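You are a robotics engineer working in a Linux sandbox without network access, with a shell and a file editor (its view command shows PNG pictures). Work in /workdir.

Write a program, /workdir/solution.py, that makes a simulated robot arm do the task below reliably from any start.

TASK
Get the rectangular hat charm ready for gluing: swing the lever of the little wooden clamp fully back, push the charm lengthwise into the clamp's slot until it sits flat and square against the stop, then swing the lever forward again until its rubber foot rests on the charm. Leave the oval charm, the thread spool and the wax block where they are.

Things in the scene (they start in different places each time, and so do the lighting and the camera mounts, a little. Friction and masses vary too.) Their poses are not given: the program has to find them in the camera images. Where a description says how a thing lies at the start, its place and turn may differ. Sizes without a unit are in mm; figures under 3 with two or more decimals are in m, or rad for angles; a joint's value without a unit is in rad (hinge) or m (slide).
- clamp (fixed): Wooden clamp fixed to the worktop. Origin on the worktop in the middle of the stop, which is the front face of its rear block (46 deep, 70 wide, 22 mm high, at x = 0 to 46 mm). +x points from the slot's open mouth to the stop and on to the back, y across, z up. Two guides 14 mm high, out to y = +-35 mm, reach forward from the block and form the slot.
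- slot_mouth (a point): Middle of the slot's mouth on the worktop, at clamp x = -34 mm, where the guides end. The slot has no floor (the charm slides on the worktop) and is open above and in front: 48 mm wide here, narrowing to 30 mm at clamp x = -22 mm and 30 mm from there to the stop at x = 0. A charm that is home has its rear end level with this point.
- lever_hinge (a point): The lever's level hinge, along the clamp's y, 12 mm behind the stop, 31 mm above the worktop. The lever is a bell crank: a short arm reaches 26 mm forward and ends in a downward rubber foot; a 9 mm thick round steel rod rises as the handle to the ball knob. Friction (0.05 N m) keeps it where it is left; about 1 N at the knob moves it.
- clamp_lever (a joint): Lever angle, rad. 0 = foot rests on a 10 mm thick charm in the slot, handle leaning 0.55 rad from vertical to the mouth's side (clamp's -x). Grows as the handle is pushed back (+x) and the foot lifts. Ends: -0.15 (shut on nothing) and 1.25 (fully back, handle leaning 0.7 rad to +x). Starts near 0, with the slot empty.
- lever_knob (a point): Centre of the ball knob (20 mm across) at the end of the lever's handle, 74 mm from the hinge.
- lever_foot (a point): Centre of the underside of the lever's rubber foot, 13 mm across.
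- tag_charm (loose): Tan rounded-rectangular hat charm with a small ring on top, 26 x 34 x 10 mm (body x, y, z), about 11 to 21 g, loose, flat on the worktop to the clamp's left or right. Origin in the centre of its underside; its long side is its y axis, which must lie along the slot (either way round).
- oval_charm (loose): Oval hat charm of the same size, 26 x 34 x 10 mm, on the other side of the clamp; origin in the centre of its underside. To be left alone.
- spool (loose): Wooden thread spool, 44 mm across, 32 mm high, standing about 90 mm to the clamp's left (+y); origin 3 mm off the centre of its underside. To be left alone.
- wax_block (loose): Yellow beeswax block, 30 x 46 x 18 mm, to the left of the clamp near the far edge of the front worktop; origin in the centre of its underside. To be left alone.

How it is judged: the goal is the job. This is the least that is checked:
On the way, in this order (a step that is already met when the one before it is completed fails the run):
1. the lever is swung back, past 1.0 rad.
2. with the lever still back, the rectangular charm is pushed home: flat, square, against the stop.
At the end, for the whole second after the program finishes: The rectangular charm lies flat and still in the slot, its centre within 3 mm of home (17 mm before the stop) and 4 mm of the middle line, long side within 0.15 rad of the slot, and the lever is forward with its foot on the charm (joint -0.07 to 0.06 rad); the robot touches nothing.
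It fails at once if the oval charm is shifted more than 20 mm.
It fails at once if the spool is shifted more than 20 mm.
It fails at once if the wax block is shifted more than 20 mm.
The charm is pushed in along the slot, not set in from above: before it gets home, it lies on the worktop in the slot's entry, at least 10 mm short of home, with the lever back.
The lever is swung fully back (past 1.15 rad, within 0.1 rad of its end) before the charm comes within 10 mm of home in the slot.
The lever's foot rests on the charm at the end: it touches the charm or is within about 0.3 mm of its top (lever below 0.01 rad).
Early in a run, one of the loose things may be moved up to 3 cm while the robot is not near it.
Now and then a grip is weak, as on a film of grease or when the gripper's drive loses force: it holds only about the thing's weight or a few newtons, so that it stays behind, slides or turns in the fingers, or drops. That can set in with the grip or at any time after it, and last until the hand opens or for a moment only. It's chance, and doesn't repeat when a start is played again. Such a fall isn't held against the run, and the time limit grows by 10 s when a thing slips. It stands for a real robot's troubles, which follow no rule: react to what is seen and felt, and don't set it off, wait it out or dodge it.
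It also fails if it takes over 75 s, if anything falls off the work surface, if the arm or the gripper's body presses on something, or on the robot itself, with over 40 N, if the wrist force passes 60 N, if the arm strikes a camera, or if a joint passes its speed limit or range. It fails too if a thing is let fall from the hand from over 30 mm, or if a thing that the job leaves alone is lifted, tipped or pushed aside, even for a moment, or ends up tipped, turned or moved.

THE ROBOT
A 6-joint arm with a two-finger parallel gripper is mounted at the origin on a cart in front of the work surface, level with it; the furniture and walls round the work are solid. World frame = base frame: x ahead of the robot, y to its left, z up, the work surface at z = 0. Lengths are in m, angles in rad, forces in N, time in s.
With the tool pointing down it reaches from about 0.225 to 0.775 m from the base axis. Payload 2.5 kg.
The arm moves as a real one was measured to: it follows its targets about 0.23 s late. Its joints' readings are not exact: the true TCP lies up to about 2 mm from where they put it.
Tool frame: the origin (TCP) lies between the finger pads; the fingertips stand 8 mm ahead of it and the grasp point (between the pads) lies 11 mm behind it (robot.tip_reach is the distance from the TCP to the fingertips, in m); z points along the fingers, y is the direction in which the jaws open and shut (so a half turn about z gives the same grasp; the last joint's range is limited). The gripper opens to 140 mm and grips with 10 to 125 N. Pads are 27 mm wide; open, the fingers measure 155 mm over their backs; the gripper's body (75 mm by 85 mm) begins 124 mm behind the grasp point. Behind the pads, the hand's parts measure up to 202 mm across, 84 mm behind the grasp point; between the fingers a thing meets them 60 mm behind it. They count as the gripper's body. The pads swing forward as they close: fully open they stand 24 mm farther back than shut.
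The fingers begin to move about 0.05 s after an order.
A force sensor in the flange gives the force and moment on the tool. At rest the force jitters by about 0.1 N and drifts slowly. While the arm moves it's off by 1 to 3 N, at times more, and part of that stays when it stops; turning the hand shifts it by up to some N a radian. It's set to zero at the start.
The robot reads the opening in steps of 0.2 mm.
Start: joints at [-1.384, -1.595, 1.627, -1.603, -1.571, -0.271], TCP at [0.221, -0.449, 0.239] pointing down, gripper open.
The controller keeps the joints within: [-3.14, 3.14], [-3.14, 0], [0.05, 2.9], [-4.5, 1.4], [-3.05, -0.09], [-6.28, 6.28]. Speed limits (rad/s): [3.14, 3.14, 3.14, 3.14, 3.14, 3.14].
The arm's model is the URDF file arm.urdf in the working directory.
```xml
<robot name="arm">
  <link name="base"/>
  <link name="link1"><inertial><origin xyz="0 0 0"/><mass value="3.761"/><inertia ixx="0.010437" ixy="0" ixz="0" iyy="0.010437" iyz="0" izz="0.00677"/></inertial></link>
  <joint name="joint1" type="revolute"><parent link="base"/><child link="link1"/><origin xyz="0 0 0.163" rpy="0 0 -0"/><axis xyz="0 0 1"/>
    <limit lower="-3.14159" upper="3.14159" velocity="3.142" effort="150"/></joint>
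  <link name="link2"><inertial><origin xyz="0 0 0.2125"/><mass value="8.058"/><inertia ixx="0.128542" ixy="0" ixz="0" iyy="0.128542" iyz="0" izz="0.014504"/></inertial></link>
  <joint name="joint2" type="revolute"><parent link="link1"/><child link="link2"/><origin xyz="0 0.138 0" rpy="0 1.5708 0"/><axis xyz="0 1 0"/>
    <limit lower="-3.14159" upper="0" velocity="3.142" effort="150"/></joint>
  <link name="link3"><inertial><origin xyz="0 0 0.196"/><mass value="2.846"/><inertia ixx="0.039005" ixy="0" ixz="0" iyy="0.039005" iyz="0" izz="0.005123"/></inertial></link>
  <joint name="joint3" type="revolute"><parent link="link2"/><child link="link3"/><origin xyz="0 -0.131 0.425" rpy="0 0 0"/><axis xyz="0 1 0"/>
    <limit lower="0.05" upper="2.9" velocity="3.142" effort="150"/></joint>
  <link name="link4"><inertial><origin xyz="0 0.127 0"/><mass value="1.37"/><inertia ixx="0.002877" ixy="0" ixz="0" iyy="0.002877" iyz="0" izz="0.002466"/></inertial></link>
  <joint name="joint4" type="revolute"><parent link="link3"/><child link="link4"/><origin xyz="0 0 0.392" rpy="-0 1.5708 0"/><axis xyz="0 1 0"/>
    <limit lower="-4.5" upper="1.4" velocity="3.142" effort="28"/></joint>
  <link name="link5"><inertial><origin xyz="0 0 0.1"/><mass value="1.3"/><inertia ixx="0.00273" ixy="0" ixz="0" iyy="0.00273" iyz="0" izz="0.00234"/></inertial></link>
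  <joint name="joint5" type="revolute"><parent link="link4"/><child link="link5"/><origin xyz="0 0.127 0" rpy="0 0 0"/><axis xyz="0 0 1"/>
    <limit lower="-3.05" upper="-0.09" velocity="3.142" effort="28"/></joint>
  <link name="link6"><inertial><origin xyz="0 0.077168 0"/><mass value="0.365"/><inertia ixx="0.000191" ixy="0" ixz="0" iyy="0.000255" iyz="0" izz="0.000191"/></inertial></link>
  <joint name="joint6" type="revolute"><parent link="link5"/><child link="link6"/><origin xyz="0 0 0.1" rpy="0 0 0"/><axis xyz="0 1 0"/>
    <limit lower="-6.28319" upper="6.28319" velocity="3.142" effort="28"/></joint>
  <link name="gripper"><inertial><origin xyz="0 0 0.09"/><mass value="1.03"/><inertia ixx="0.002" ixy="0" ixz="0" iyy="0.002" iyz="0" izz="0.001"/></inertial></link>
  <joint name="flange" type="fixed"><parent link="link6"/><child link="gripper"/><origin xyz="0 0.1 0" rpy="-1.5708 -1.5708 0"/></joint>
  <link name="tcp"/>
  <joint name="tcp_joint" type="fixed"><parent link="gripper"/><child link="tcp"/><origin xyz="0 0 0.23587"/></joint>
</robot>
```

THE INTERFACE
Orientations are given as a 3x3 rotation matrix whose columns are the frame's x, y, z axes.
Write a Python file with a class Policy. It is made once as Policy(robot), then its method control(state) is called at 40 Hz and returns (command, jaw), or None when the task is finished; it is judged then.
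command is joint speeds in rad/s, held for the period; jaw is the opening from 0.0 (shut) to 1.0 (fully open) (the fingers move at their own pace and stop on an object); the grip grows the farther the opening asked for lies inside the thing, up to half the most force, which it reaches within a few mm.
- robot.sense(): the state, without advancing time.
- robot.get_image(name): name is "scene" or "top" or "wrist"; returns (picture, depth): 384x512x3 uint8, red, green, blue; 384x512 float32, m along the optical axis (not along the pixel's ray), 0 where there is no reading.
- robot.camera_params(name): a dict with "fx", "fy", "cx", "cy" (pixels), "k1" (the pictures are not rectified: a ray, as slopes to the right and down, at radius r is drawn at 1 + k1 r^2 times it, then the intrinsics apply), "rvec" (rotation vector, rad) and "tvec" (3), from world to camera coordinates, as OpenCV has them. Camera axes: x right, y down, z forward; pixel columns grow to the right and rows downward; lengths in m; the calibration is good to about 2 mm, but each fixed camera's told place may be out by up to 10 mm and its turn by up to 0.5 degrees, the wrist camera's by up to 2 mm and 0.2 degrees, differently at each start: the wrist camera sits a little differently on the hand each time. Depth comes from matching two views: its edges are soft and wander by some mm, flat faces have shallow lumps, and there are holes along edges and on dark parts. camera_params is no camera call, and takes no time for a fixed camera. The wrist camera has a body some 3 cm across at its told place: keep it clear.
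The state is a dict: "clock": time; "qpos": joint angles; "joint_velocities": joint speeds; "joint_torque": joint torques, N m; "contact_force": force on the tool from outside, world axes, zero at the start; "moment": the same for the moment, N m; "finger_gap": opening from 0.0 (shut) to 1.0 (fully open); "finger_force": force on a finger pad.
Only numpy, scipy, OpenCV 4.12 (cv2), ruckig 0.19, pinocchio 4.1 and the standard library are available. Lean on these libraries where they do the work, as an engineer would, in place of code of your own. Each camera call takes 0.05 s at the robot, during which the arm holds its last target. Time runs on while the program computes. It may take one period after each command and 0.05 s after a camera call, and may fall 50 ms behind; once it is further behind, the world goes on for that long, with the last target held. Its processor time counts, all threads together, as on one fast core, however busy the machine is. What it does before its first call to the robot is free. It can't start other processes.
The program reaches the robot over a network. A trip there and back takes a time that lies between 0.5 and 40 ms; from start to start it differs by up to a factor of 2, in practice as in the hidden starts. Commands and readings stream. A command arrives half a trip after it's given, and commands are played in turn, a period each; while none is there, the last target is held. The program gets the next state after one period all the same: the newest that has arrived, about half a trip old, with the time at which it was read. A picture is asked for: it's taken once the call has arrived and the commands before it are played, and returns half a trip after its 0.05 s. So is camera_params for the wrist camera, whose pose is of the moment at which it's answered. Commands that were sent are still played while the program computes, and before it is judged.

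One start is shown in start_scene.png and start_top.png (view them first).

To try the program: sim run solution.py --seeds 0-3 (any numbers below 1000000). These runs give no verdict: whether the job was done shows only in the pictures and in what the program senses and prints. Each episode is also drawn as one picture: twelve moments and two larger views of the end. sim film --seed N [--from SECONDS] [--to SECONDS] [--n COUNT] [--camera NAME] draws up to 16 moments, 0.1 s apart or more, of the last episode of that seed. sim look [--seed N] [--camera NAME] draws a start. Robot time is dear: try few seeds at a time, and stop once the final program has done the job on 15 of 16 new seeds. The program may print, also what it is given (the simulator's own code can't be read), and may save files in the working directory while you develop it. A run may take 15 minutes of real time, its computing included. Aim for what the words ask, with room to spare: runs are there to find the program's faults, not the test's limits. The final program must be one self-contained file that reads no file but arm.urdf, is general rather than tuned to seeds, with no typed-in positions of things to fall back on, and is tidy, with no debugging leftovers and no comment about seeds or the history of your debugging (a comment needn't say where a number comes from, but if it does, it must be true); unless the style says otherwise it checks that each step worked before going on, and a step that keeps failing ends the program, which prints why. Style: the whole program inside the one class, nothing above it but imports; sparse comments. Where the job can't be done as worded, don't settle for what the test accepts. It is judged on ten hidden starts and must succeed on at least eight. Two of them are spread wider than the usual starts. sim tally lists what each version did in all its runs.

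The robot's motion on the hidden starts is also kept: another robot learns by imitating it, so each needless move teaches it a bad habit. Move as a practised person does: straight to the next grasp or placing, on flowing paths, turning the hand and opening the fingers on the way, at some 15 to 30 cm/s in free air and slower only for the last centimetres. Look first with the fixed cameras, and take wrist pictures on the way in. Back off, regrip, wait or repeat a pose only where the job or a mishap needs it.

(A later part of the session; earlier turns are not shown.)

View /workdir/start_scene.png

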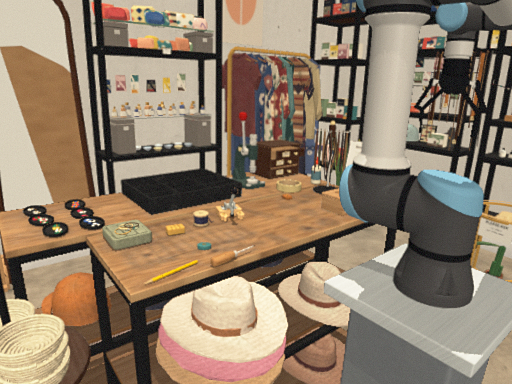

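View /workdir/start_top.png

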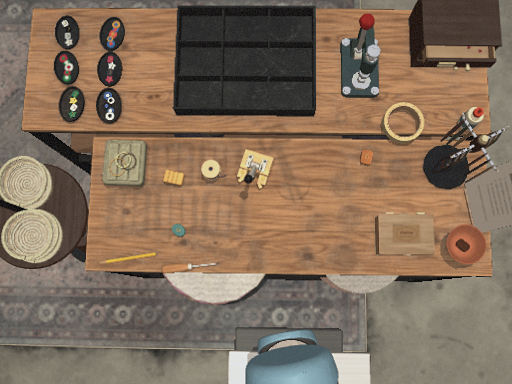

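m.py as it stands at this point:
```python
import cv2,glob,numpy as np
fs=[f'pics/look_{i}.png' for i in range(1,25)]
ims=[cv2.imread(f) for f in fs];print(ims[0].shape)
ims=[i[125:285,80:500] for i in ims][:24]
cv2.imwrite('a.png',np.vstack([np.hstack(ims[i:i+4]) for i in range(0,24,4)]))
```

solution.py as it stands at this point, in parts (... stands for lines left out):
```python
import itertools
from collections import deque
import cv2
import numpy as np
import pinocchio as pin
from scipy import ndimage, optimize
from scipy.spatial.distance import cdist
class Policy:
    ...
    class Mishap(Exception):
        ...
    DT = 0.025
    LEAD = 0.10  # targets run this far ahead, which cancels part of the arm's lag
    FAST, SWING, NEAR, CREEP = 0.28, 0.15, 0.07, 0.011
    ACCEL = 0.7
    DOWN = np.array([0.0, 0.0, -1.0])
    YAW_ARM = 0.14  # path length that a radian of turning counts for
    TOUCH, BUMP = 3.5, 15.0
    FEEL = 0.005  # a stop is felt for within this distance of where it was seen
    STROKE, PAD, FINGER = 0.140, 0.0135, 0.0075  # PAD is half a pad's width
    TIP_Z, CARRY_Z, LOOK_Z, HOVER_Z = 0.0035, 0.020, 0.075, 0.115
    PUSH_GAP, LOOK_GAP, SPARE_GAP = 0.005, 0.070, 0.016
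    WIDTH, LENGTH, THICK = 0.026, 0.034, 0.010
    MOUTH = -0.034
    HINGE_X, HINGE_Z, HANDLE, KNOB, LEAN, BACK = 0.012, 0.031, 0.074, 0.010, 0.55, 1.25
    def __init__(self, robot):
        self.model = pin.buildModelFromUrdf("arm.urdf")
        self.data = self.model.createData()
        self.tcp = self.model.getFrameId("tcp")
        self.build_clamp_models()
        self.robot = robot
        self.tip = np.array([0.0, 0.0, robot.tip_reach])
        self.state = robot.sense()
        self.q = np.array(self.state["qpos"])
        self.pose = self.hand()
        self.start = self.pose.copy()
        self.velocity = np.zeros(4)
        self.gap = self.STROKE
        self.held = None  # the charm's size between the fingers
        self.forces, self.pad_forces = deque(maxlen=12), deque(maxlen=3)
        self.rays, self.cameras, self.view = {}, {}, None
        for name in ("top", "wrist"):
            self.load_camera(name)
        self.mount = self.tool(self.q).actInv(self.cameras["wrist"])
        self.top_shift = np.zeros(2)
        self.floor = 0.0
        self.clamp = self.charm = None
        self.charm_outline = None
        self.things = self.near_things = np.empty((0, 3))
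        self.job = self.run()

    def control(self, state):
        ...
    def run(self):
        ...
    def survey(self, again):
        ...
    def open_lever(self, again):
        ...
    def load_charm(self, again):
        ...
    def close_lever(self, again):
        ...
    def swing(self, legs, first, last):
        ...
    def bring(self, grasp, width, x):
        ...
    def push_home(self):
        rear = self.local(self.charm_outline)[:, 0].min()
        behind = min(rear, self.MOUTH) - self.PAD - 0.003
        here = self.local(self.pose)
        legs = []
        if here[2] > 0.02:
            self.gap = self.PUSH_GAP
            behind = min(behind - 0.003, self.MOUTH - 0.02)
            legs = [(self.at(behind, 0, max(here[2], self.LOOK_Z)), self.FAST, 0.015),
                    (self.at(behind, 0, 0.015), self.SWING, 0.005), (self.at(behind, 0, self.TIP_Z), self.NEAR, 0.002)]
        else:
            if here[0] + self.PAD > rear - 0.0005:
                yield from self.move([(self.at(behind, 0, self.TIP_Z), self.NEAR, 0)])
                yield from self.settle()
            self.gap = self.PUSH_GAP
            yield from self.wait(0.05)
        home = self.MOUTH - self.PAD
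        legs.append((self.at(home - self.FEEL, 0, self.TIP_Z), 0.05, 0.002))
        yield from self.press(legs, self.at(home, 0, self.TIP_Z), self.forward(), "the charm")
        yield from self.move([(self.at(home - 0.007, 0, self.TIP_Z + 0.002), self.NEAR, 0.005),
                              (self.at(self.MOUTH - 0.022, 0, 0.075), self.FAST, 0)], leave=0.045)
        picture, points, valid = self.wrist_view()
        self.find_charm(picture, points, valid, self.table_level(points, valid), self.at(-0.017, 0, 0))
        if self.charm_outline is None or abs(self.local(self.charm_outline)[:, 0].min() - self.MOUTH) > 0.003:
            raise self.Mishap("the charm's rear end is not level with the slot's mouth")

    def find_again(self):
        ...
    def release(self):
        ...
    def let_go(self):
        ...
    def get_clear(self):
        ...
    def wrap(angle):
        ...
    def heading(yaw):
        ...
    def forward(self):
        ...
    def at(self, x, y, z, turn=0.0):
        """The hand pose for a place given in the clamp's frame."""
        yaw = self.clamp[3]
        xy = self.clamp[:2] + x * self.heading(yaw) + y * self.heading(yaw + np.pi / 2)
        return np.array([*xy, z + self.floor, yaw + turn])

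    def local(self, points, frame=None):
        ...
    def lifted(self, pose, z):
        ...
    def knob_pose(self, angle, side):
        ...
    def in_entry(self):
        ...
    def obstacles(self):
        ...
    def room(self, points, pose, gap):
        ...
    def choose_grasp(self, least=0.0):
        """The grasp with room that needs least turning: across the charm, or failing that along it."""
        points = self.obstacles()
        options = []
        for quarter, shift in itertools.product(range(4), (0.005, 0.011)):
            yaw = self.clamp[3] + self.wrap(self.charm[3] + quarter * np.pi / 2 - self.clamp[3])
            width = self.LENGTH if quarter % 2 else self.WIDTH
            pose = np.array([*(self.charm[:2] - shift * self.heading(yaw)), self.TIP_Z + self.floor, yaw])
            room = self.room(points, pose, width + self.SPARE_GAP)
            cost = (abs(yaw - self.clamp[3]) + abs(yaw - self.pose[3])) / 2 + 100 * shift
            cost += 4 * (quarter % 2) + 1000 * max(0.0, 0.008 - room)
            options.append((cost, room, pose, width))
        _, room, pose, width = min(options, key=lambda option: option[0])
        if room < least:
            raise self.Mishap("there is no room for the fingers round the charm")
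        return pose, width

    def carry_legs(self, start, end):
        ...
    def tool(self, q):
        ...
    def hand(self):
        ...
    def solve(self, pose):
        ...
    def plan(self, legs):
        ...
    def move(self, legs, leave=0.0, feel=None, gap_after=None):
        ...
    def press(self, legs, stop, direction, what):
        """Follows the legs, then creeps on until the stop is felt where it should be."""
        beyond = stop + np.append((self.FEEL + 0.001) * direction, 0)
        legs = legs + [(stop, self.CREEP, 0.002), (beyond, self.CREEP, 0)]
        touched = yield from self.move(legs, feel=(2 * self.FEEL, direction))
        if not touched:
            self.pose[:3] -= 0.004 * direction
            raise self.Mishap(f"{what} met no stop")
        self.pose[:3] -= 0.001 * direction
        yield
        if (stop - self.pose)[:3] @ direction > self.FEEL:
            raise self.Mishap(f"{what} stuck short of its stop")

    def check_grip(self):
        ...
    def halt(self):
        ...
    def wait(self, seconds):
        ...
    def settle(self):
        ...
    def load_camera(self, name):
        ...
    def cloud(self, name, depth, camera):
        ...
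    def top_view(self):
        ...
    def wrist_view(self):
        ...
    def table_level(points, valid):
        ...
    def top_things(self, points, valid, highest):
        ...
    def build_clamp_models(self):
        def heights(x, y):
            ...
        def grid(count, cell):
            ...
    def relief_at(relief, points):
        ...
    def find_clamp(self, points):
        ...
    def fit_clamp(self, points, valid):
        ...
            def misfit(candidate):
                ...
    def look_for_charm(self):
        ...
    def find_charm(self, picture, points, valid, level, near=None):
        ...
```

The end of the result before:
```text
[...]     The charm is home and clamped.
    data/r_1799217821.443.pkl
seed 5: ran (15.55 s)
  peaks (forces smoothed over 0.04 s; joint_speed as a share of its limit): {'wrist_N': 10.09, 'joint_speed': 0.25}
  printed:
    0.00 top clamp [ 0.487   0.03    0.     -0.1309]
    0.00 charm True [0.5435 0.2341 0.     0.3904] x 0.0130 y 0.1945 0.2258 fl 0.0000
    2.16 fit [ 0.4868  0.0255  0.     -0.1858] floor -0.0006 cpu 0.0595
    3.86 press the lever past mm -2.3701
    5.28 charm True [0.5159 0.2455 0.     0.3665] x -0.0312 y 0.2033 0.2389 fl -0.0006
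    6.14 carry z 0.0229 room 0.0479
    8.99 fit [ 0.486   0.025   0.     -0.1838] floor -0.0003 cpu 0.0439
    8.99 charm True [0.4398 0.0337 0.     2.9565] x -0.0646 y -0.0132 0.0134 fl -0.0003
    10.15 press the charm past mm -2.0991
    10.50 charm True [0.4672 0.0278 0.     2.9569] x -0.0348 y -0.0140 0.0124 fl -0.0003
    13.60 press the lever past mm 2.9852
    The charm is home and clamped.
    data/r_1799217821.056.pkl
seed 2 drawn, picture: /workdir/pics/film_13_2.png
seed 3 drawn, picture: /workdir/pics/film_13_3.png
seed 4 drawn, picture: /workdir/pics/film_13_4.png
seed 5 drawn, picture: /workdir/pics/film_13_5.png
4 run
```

```bash
cd /workdir; sim film --seed 5 --camera top --from 0 --to 4.5 --n 8; python3 pl.py data/r_1799217821.443.pkl
```

View /workdir/b.png

View /workdir/a.png

```text
picture: /workdir/pics/part_0_5.png
```

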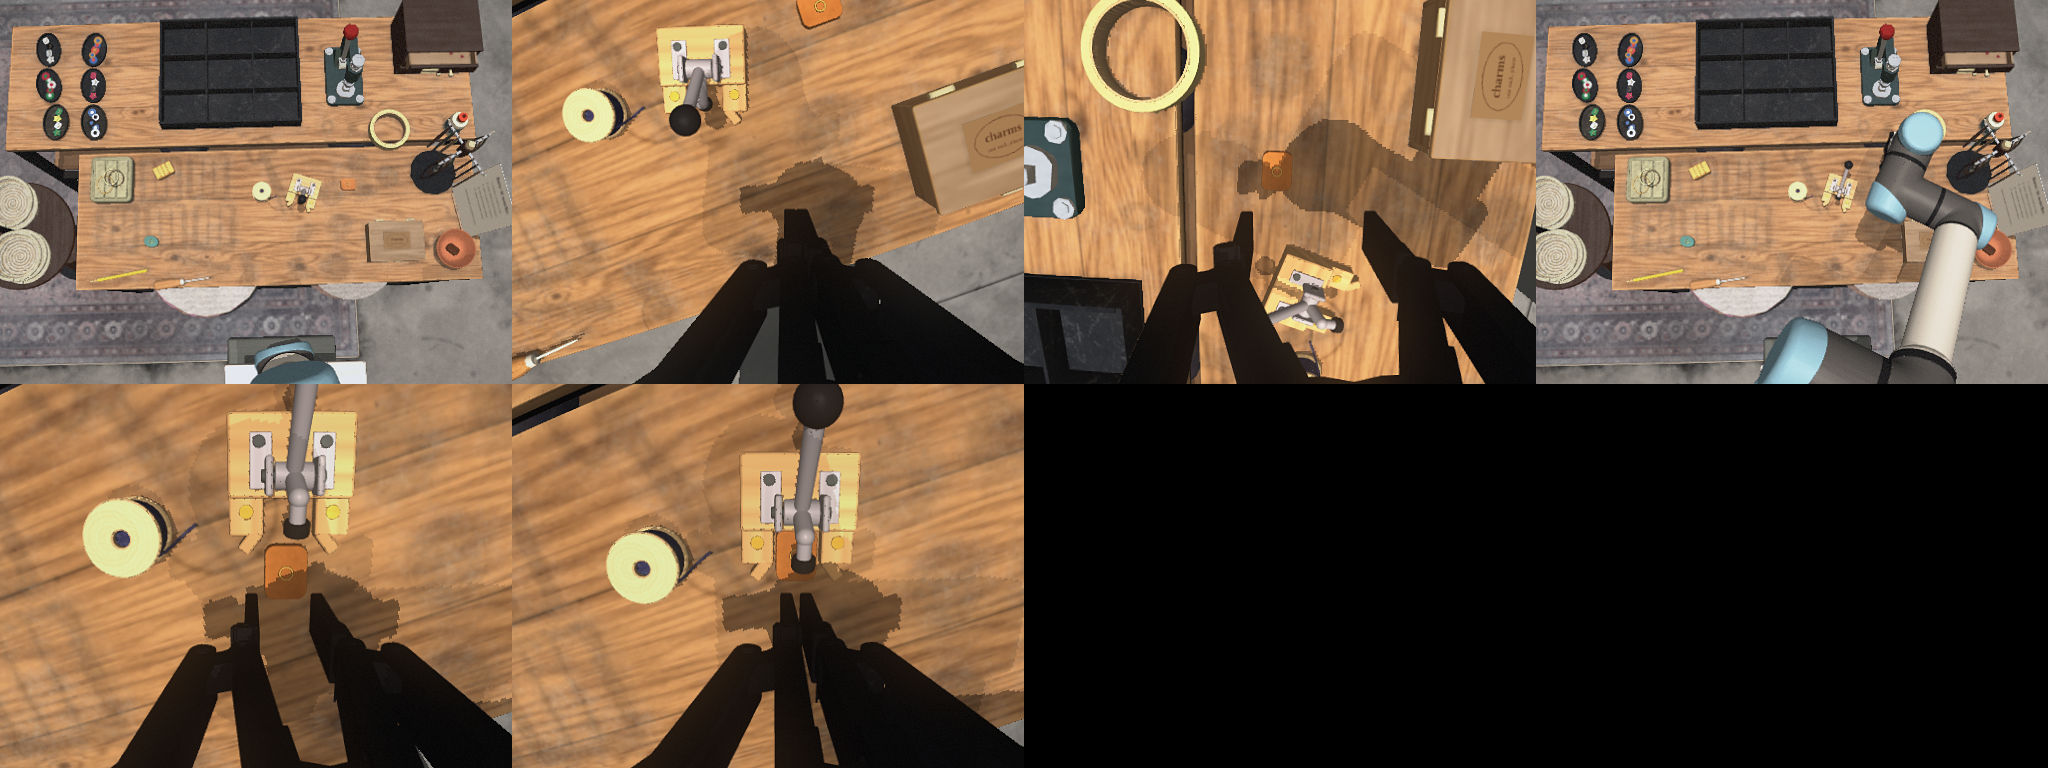

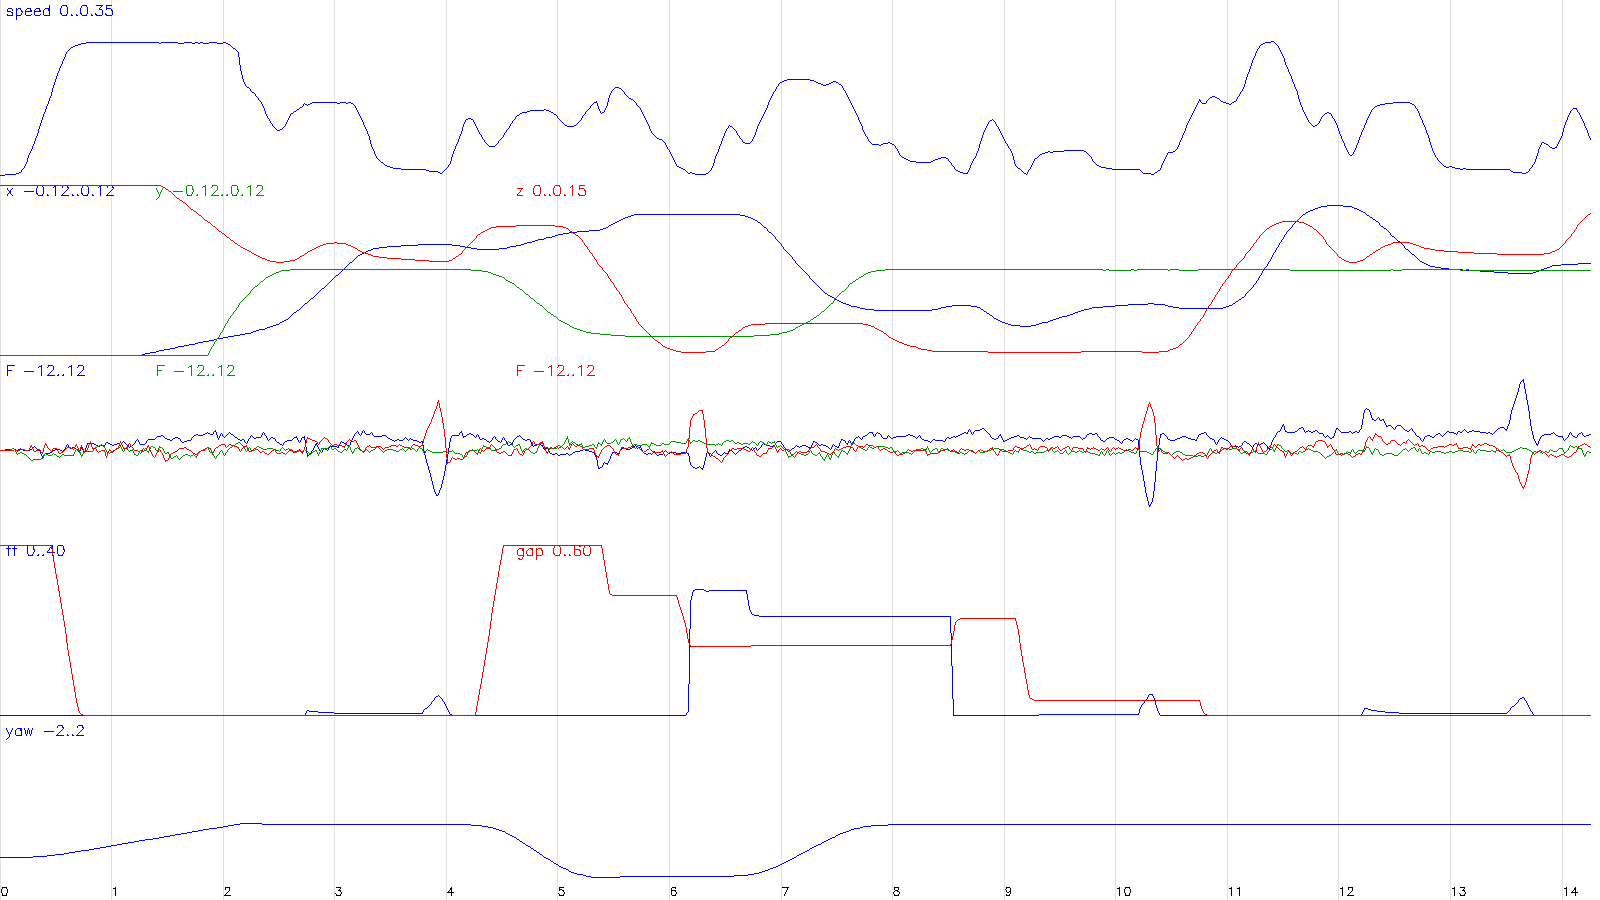

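View /workdir/pics/part_0_5.png

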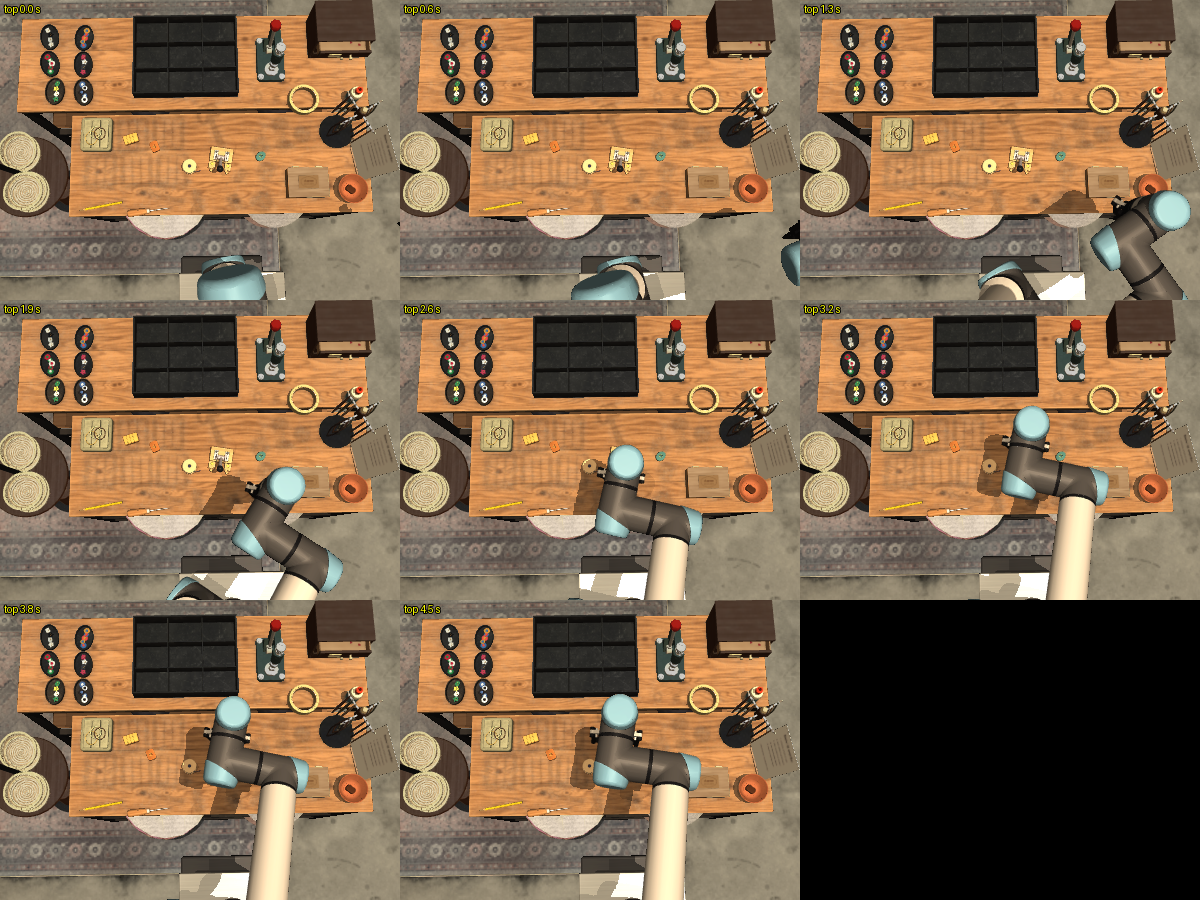

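```bash
cd /workdir; cat > ed.py <<'E'
s=open('solution.py').read()
def R(a,b):
    global s
    assert s.count(a)==1,(s.count(a),a)
    s=s.replace(a,b)
R("        self.floor = 0.0\n","        self.floor = 0.0\n        self.bias = 0.0  # how much farther ahead of the hand things are felt than seen\n")
R("xy = self.clamp[:2] + x * self","xy = self.clamp[:2] + (x + self.bias) * self")
R("(self.charm[:2] - shift * self.heading(yaw))","(self.charm[:2] + (self.bias - shift) * self.heading(yaw))")
R("here = self.local(self.pose)\n","here = self.local(self.pose) - [self.bias, 0, 0]\n")
R("""        self.pose[:3] -= 0.001 * direction
        yield
        if (stop - self.pose)[:3] @ direction > self.FEEL:
            raise self.Mishap(f"{what} stuck short of its stop")
""","""        error = (self.pose - stop)[:3] - 0.0005 * direction  # less the give under the touch
        self.pose[:3] -= 0.001 * direction
        yield
        if error @ direction < -self.FEEL:
            raise self.Mishap(f"{what} stuck short of its stop")
        self.bias = np.clip(self.bias + error @ self.forward(), -0.003, 0.003)
""")
open('solution.py','w').write(s)
E
python3 ed.py
cat > inj.py <<'E'

_Dev = Policy
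class Policy(_Dev):
    n=0; done=False; until=-1
    def choose_grasp(s,*a):
        if MODE=='long' and not a and not s.done:
            s.done=True
            keep=s.near_things
            s.near_things=np.vstack([keep,np.r_[s.charm[:2]+.05*s.heading(s.charm[3]+np.pi/2),.09]])
            r=super().choose_grasp(*a); s.near_things=keep; return r
        return super().choose_grasp(*a)
    def look_for_charm(s):
        r=super().look_for_charm()
        if MODE=='lost' and s.n<3:
            s.n+=1; s.charm_outline=None; return False
        return r
    def control(s,st):
        r=super().control(st)
        if r is None: return r
        if s.held and not s.done:
            s.n+=MODE!='lost'
            l=s.local(s.hand())
            if (MODE=='stay' and s.n==1) or (MODE=='mid' and s.n==40) or (MODE=='late' and abs(l[1])<.05) or (MODE=='land' and abs(l[1])<.004):
                s.done=True; s.until=st['clock']+.3; s.note('INJECT',l)
        if st['clock']<s.until: return r[0],max(r[1],.029/.14)
        return r
E
i=6; for m in stay mid late land long lost; do (cat solution.py dev_tail.py; echo "MODE='$m'"; cat inj.py) > dev_$m.py; echo "== $m"; sim run dev_$m.py --seeds $i | grep -v -e ' fit ' -e 'top clamp'; i=$((i+1)); done
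```

```text
== stay
seed 6: ran (18.26 s)
  peaks (forces smoothed over 0.04 s; joint_speed as a share of its limit): {'wrist_N': 10.35, 'joint_speed': 0.59}
  printed:
    0.01 charm True [0.4313 0.2085 0.     1.596 ] x -0.0649 y 0.1886 0.2224 fl 0.0000
    3.98 press the lever past mm -0.6822
    5.70 charm True [0.4625 0.2005 0.     1.653 ] x -0.0681 y 0.1774 0.2148 fl 0.0005
    6.53 carry z 0.024 room 0.0764
    6.70 INJECT [-0.054   0.2022  0.0043]
    load_charm: the charm slipped from the fingers
    7.75 charm True [0.462  0.201  0.     1.6603] x -0.0683 y 0.1780 0.2150 fl 0.0009
    8.68 carry z 0.0244 room 0.077
    11.62 charm True [0.4479 0.0045 0.     3.038 ] x -0.0639 y -0.0111 0.0155 fl 0.0008
    13.03 press the charm past mm 0.6004
    13.41 charm True [ 4.7480e-01 -8.0000e-04  0.0000e+00  3.0362e+00] x -0.0354 y -0.0130 0.0131 fl 0.0008
    16.30 press the lever past mm 0.3556
    The charm is home and clamped.
    data/r_1799217972.708.pkl
seed 6 drawn, picture: /workdir/pics/film_14_6.png
1 run
== mid
seed 7: ran (10.24 s)
  peaks (forces smoothed over 0.04 s; joint_speed as a share of its limit): {'wrist_N': 8.65, 'joint_speed': 0.23}
  printed:
    0.00 charm True [ 0.5331 -0.0449  0.      2.3334] x 0.0083 y -0.1335 -0.1005 fl 0.0000
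    4.28 press the lever past mm -0.5889
    5.41 charm True [ 0.5297 -0.0509  0.      2.302 ] x -0.0079 y -0.1475 -0.1116 fl -0.0001
    6.21 carry z 0.0234 room 0.0439
    7.36 INJECT [-0.0508 -0.0353  0.0235]
    load_charm: the charm slipped from the fingers
    8.26 charm True [0.4917 0.0717 0.     2.7645] x -0.0693 y -0.0338 -0.0037 fl -0.0000
    load_charm: there is no room for the fingers round the charm
    8.44 charm True [0.4921 0.0714 0.     2.7408] x -0.0697 y -0.0341 -0.0040 fl -0.0001
    load_charm: there is no room for the fingers round the charm
    8.62 charm True [0.4922 0.0714 0.     2.7274] x -0.0690 y -0.0340 -0.0040 fl -0.0001
    load_charm: there is no room for the fingers round the charm
    8.79 charm True [0.4922 0.0713 0.     2.7198] x -0.0690 y -0.0341 -0.0040 fl -0.0001
    load_charm: there is no room for the fingers round the charm
    Giving up after 5 tries at load_charm: there is no room for the fingers round the charm
    data/r_1799218025.551.pkl
seed 7 drawn, picture: /workdir/pics/film_15_7.png
1 run
== late
seed 8: ran (14.8 s)
  peaks (forces smoothed over 0.04 s; joint_speed as a share of its limit): {'wrist_N': 17.18, 'joint_speed': 0.57}
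  printed:
    0.00 charm True [0.4652 0.2431 0.     1.8688] x 0.0953 y 0.2083 0.2415 fl 0.0000
    4.01 press the lever past mm 0.2299
    5.81 charm True [0.482  0.2502 0.     1.913 ] x 0.0681 y 0.2192 0.2551 fl -0.0002
    6.61 carry z 0.0233 room 0.0258
    8.53 INJECT [-0.0709  0.0451  0.0235]
    load_charm: the charm slipped from the fingers
    9.53 charm True [0.3924 0.0076 0.     0.1516] x -0.0783 y 0.0064 0.0344 fl -0.0002
    10.47 carry z 0.0233 room 0.0195
    load_charm: the hand bumped into something
    get_clear: the hand bumped into something
    load_charm: the charm slipped from the fingers
    11.69 charm True [0.3867 0.0118 0.     0.1518] x -0.0827 y 0.0117 0.0397 fl -0.0001
    12.59 carry z 0.0234 room 0.0239
    load_charm: the hand bumped into something
    get_clear: the hand bumped into something
    load_charm: the charm slipped from the fingers
    Giving up after 5 tries at load_charm: the charm slipped from the fingers
    data/r_1799218100.443.pkl
seed 8 drawn, picture: /workdir/pics/film_16_8.png
1 run
== land
seed 9: ran (16.92 s, 0.07 s of it while the program computed)
  peaks (forces smoothed over 0.04 s; joint_speed as a share of its limit): {'wrist_N': 12.56, 'joint_speed': 0.33}
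  printed:
    0.00 charm True [0.5391 0.1968 0.     2.8453] x 0.1324 y 0.2342 0.2675 fl 0.0000
    3.73 press the lever past mm -1.0751
    5.42 charm True [0.5502 0.2    0.     2.8613] x 0.1039 y 0.2574 0.2913 fl -0.0003
    6.23 carry z 0.0479 room 0.0254
    8.41 INJECT [-0.0589  0.0039  0.045 ]
    load_charm: the charm slipped from the fingers
    9.33 charm True [ 0.4337 -0.1037  0.      0.2393] x -0.0726 y -0.0112 0.0150 fl 0.0003
    11.72 press the charm past mm -0.0088
    12.09 charm True [ 0.4686 -0.0971  0.      0.2216] x -0.0357 y -0.0117 0.0138 fl 0.0003
    14.97 press the lever past mm 0.4208
    The charm is home and clamped.
    data/r_1799218164.100.pkl
seed 9 drawn, picture: /workdir/pics/film_17_9.png
1 run
== long
seed 10: ran (25.42 s)
  peaks (forces smoothed over 0.04 s; joint_speed as a share of its limit): {'wrist_N': 14.58, 'joint_speed': 0.63}
  printed:
    0.00 charm True [ 0.488  -0.0881  0.      2.5144] x 0.0087 y -0.1922 -0.1618 fl 0.0000
    4.36 press the lever past mm -0.0276
    5.63 charm True [ 0.4961 -0.1021  0.      2.5327] x 0.0263 y -0.2062 -0.1735 fl -0.0009
    7.32 carry z 0.0226 room 0.0608
    11.27 charm True [0.4208 0.124  0.     2.853 ] x -0.1090 y -0.0079 0.0185 fl -0.0006
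    12.18 carry z 0.0229 room 0.039
    load_charm: the hand bumped into something
    get_clear: the hand bumped into something
    load_charm: the charm slipped from the fingers
    13.40 charm True [0.4178 0.1223 0.     2.8616] x -0.1112 y -0.0103 0.0159 fl -0.0005
    14.33 carry z 0.023 room 0.0416
    load_charm: the charm slipped from the fingers
    15.83 charm True [0.4184 0.1237 0.     2.8652] x -0.1113 y -0.0086 0.0173 fl -0.0007
    16.74 carry z 0.0228 room 0.0409
    18.74 charm True [0.4625 0.1075 0.     2.8587] x -0.0631 y -0.0111 0.0156 fl -0.0004
    20.23 press the charm past mm 1.5983
    20.60 charm True [0.4877 0.0998 0.     2.8526] x -0.0348 y -0.0107 0.0148 fl -0.0004
    23.48 press the lever past mm 0.4352
    The charm is home and clamped.
    data/r_1799218258.551.pkl
seed 10 drawn, picture: /workdir/pics/film_18_10.png
1 run
== lost
seed 11: ran (25.54 s)
  peaks (forces smoothed over 0.04 s; joint_speed as a share of its limit): {'wrist_N': 13.23, 'joint_speed': 0.62}
  printed:
    0.00 charm True [ 0.4928 -0.0649  0.      1.1089] x 0.0394 y -0.1530 -0.1192 fl 0.0000
    4.41 press the lever past mm 0.7795
    5.96 charm True [ 0.488  -0.0427  0.      1.1659] x 0.0238 y -0.1345 -0.0992 fl -0.0011
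    6.29 charm True [ 0.4883 -0.0413  0.      1.1558] x 0.0232 y -0.1331 -0.0978 fl -0.0003
    7.27 charm True [ 0.4881 -0.0435  0.      1.1787] x 0.0241 y -0.1352 -0.0999 fl -0.0002
    9.78 charm True [ 0.4839 -0.0418  0.      1.1093] x 0.0194 y -0.1344 -0.0998 fl -0.0002
    12.12 charm True [ 0.488  -0.0385  0.      1.1246] x 0.0227 y -0.1305 -0.0949 fl -0.0002
    13.20 carry z 0.0233 room 0.0572
    load_charm: the charm slipped from the fingers
    14.81 charm True [ 0.4871 -0.0358  0.      1.1798] x 0.0202 y -0.1282 -0.0935 fl -0.0002
    15.91 carry z 0.0233 room 0.0583
    18.52 charm True [0.4477 0.0992 0.     2.7551] x -0.0710 y -0.0136 0.0131 fl -0.0001
    20.34 press the charm past mm 0.6613
    20.72 charm True [0.4789 0.0863 0.     2.7582] x -0.0356 y -0.0139 0.0129 fl -0.0001
    23.59 press the lever past mm 0.4423
    The charm is home and clamped.
    data/r_1799218355.238.pkl
seed 11 drawn, picture: /workdir/pics/film_19_11.png
1 run
```

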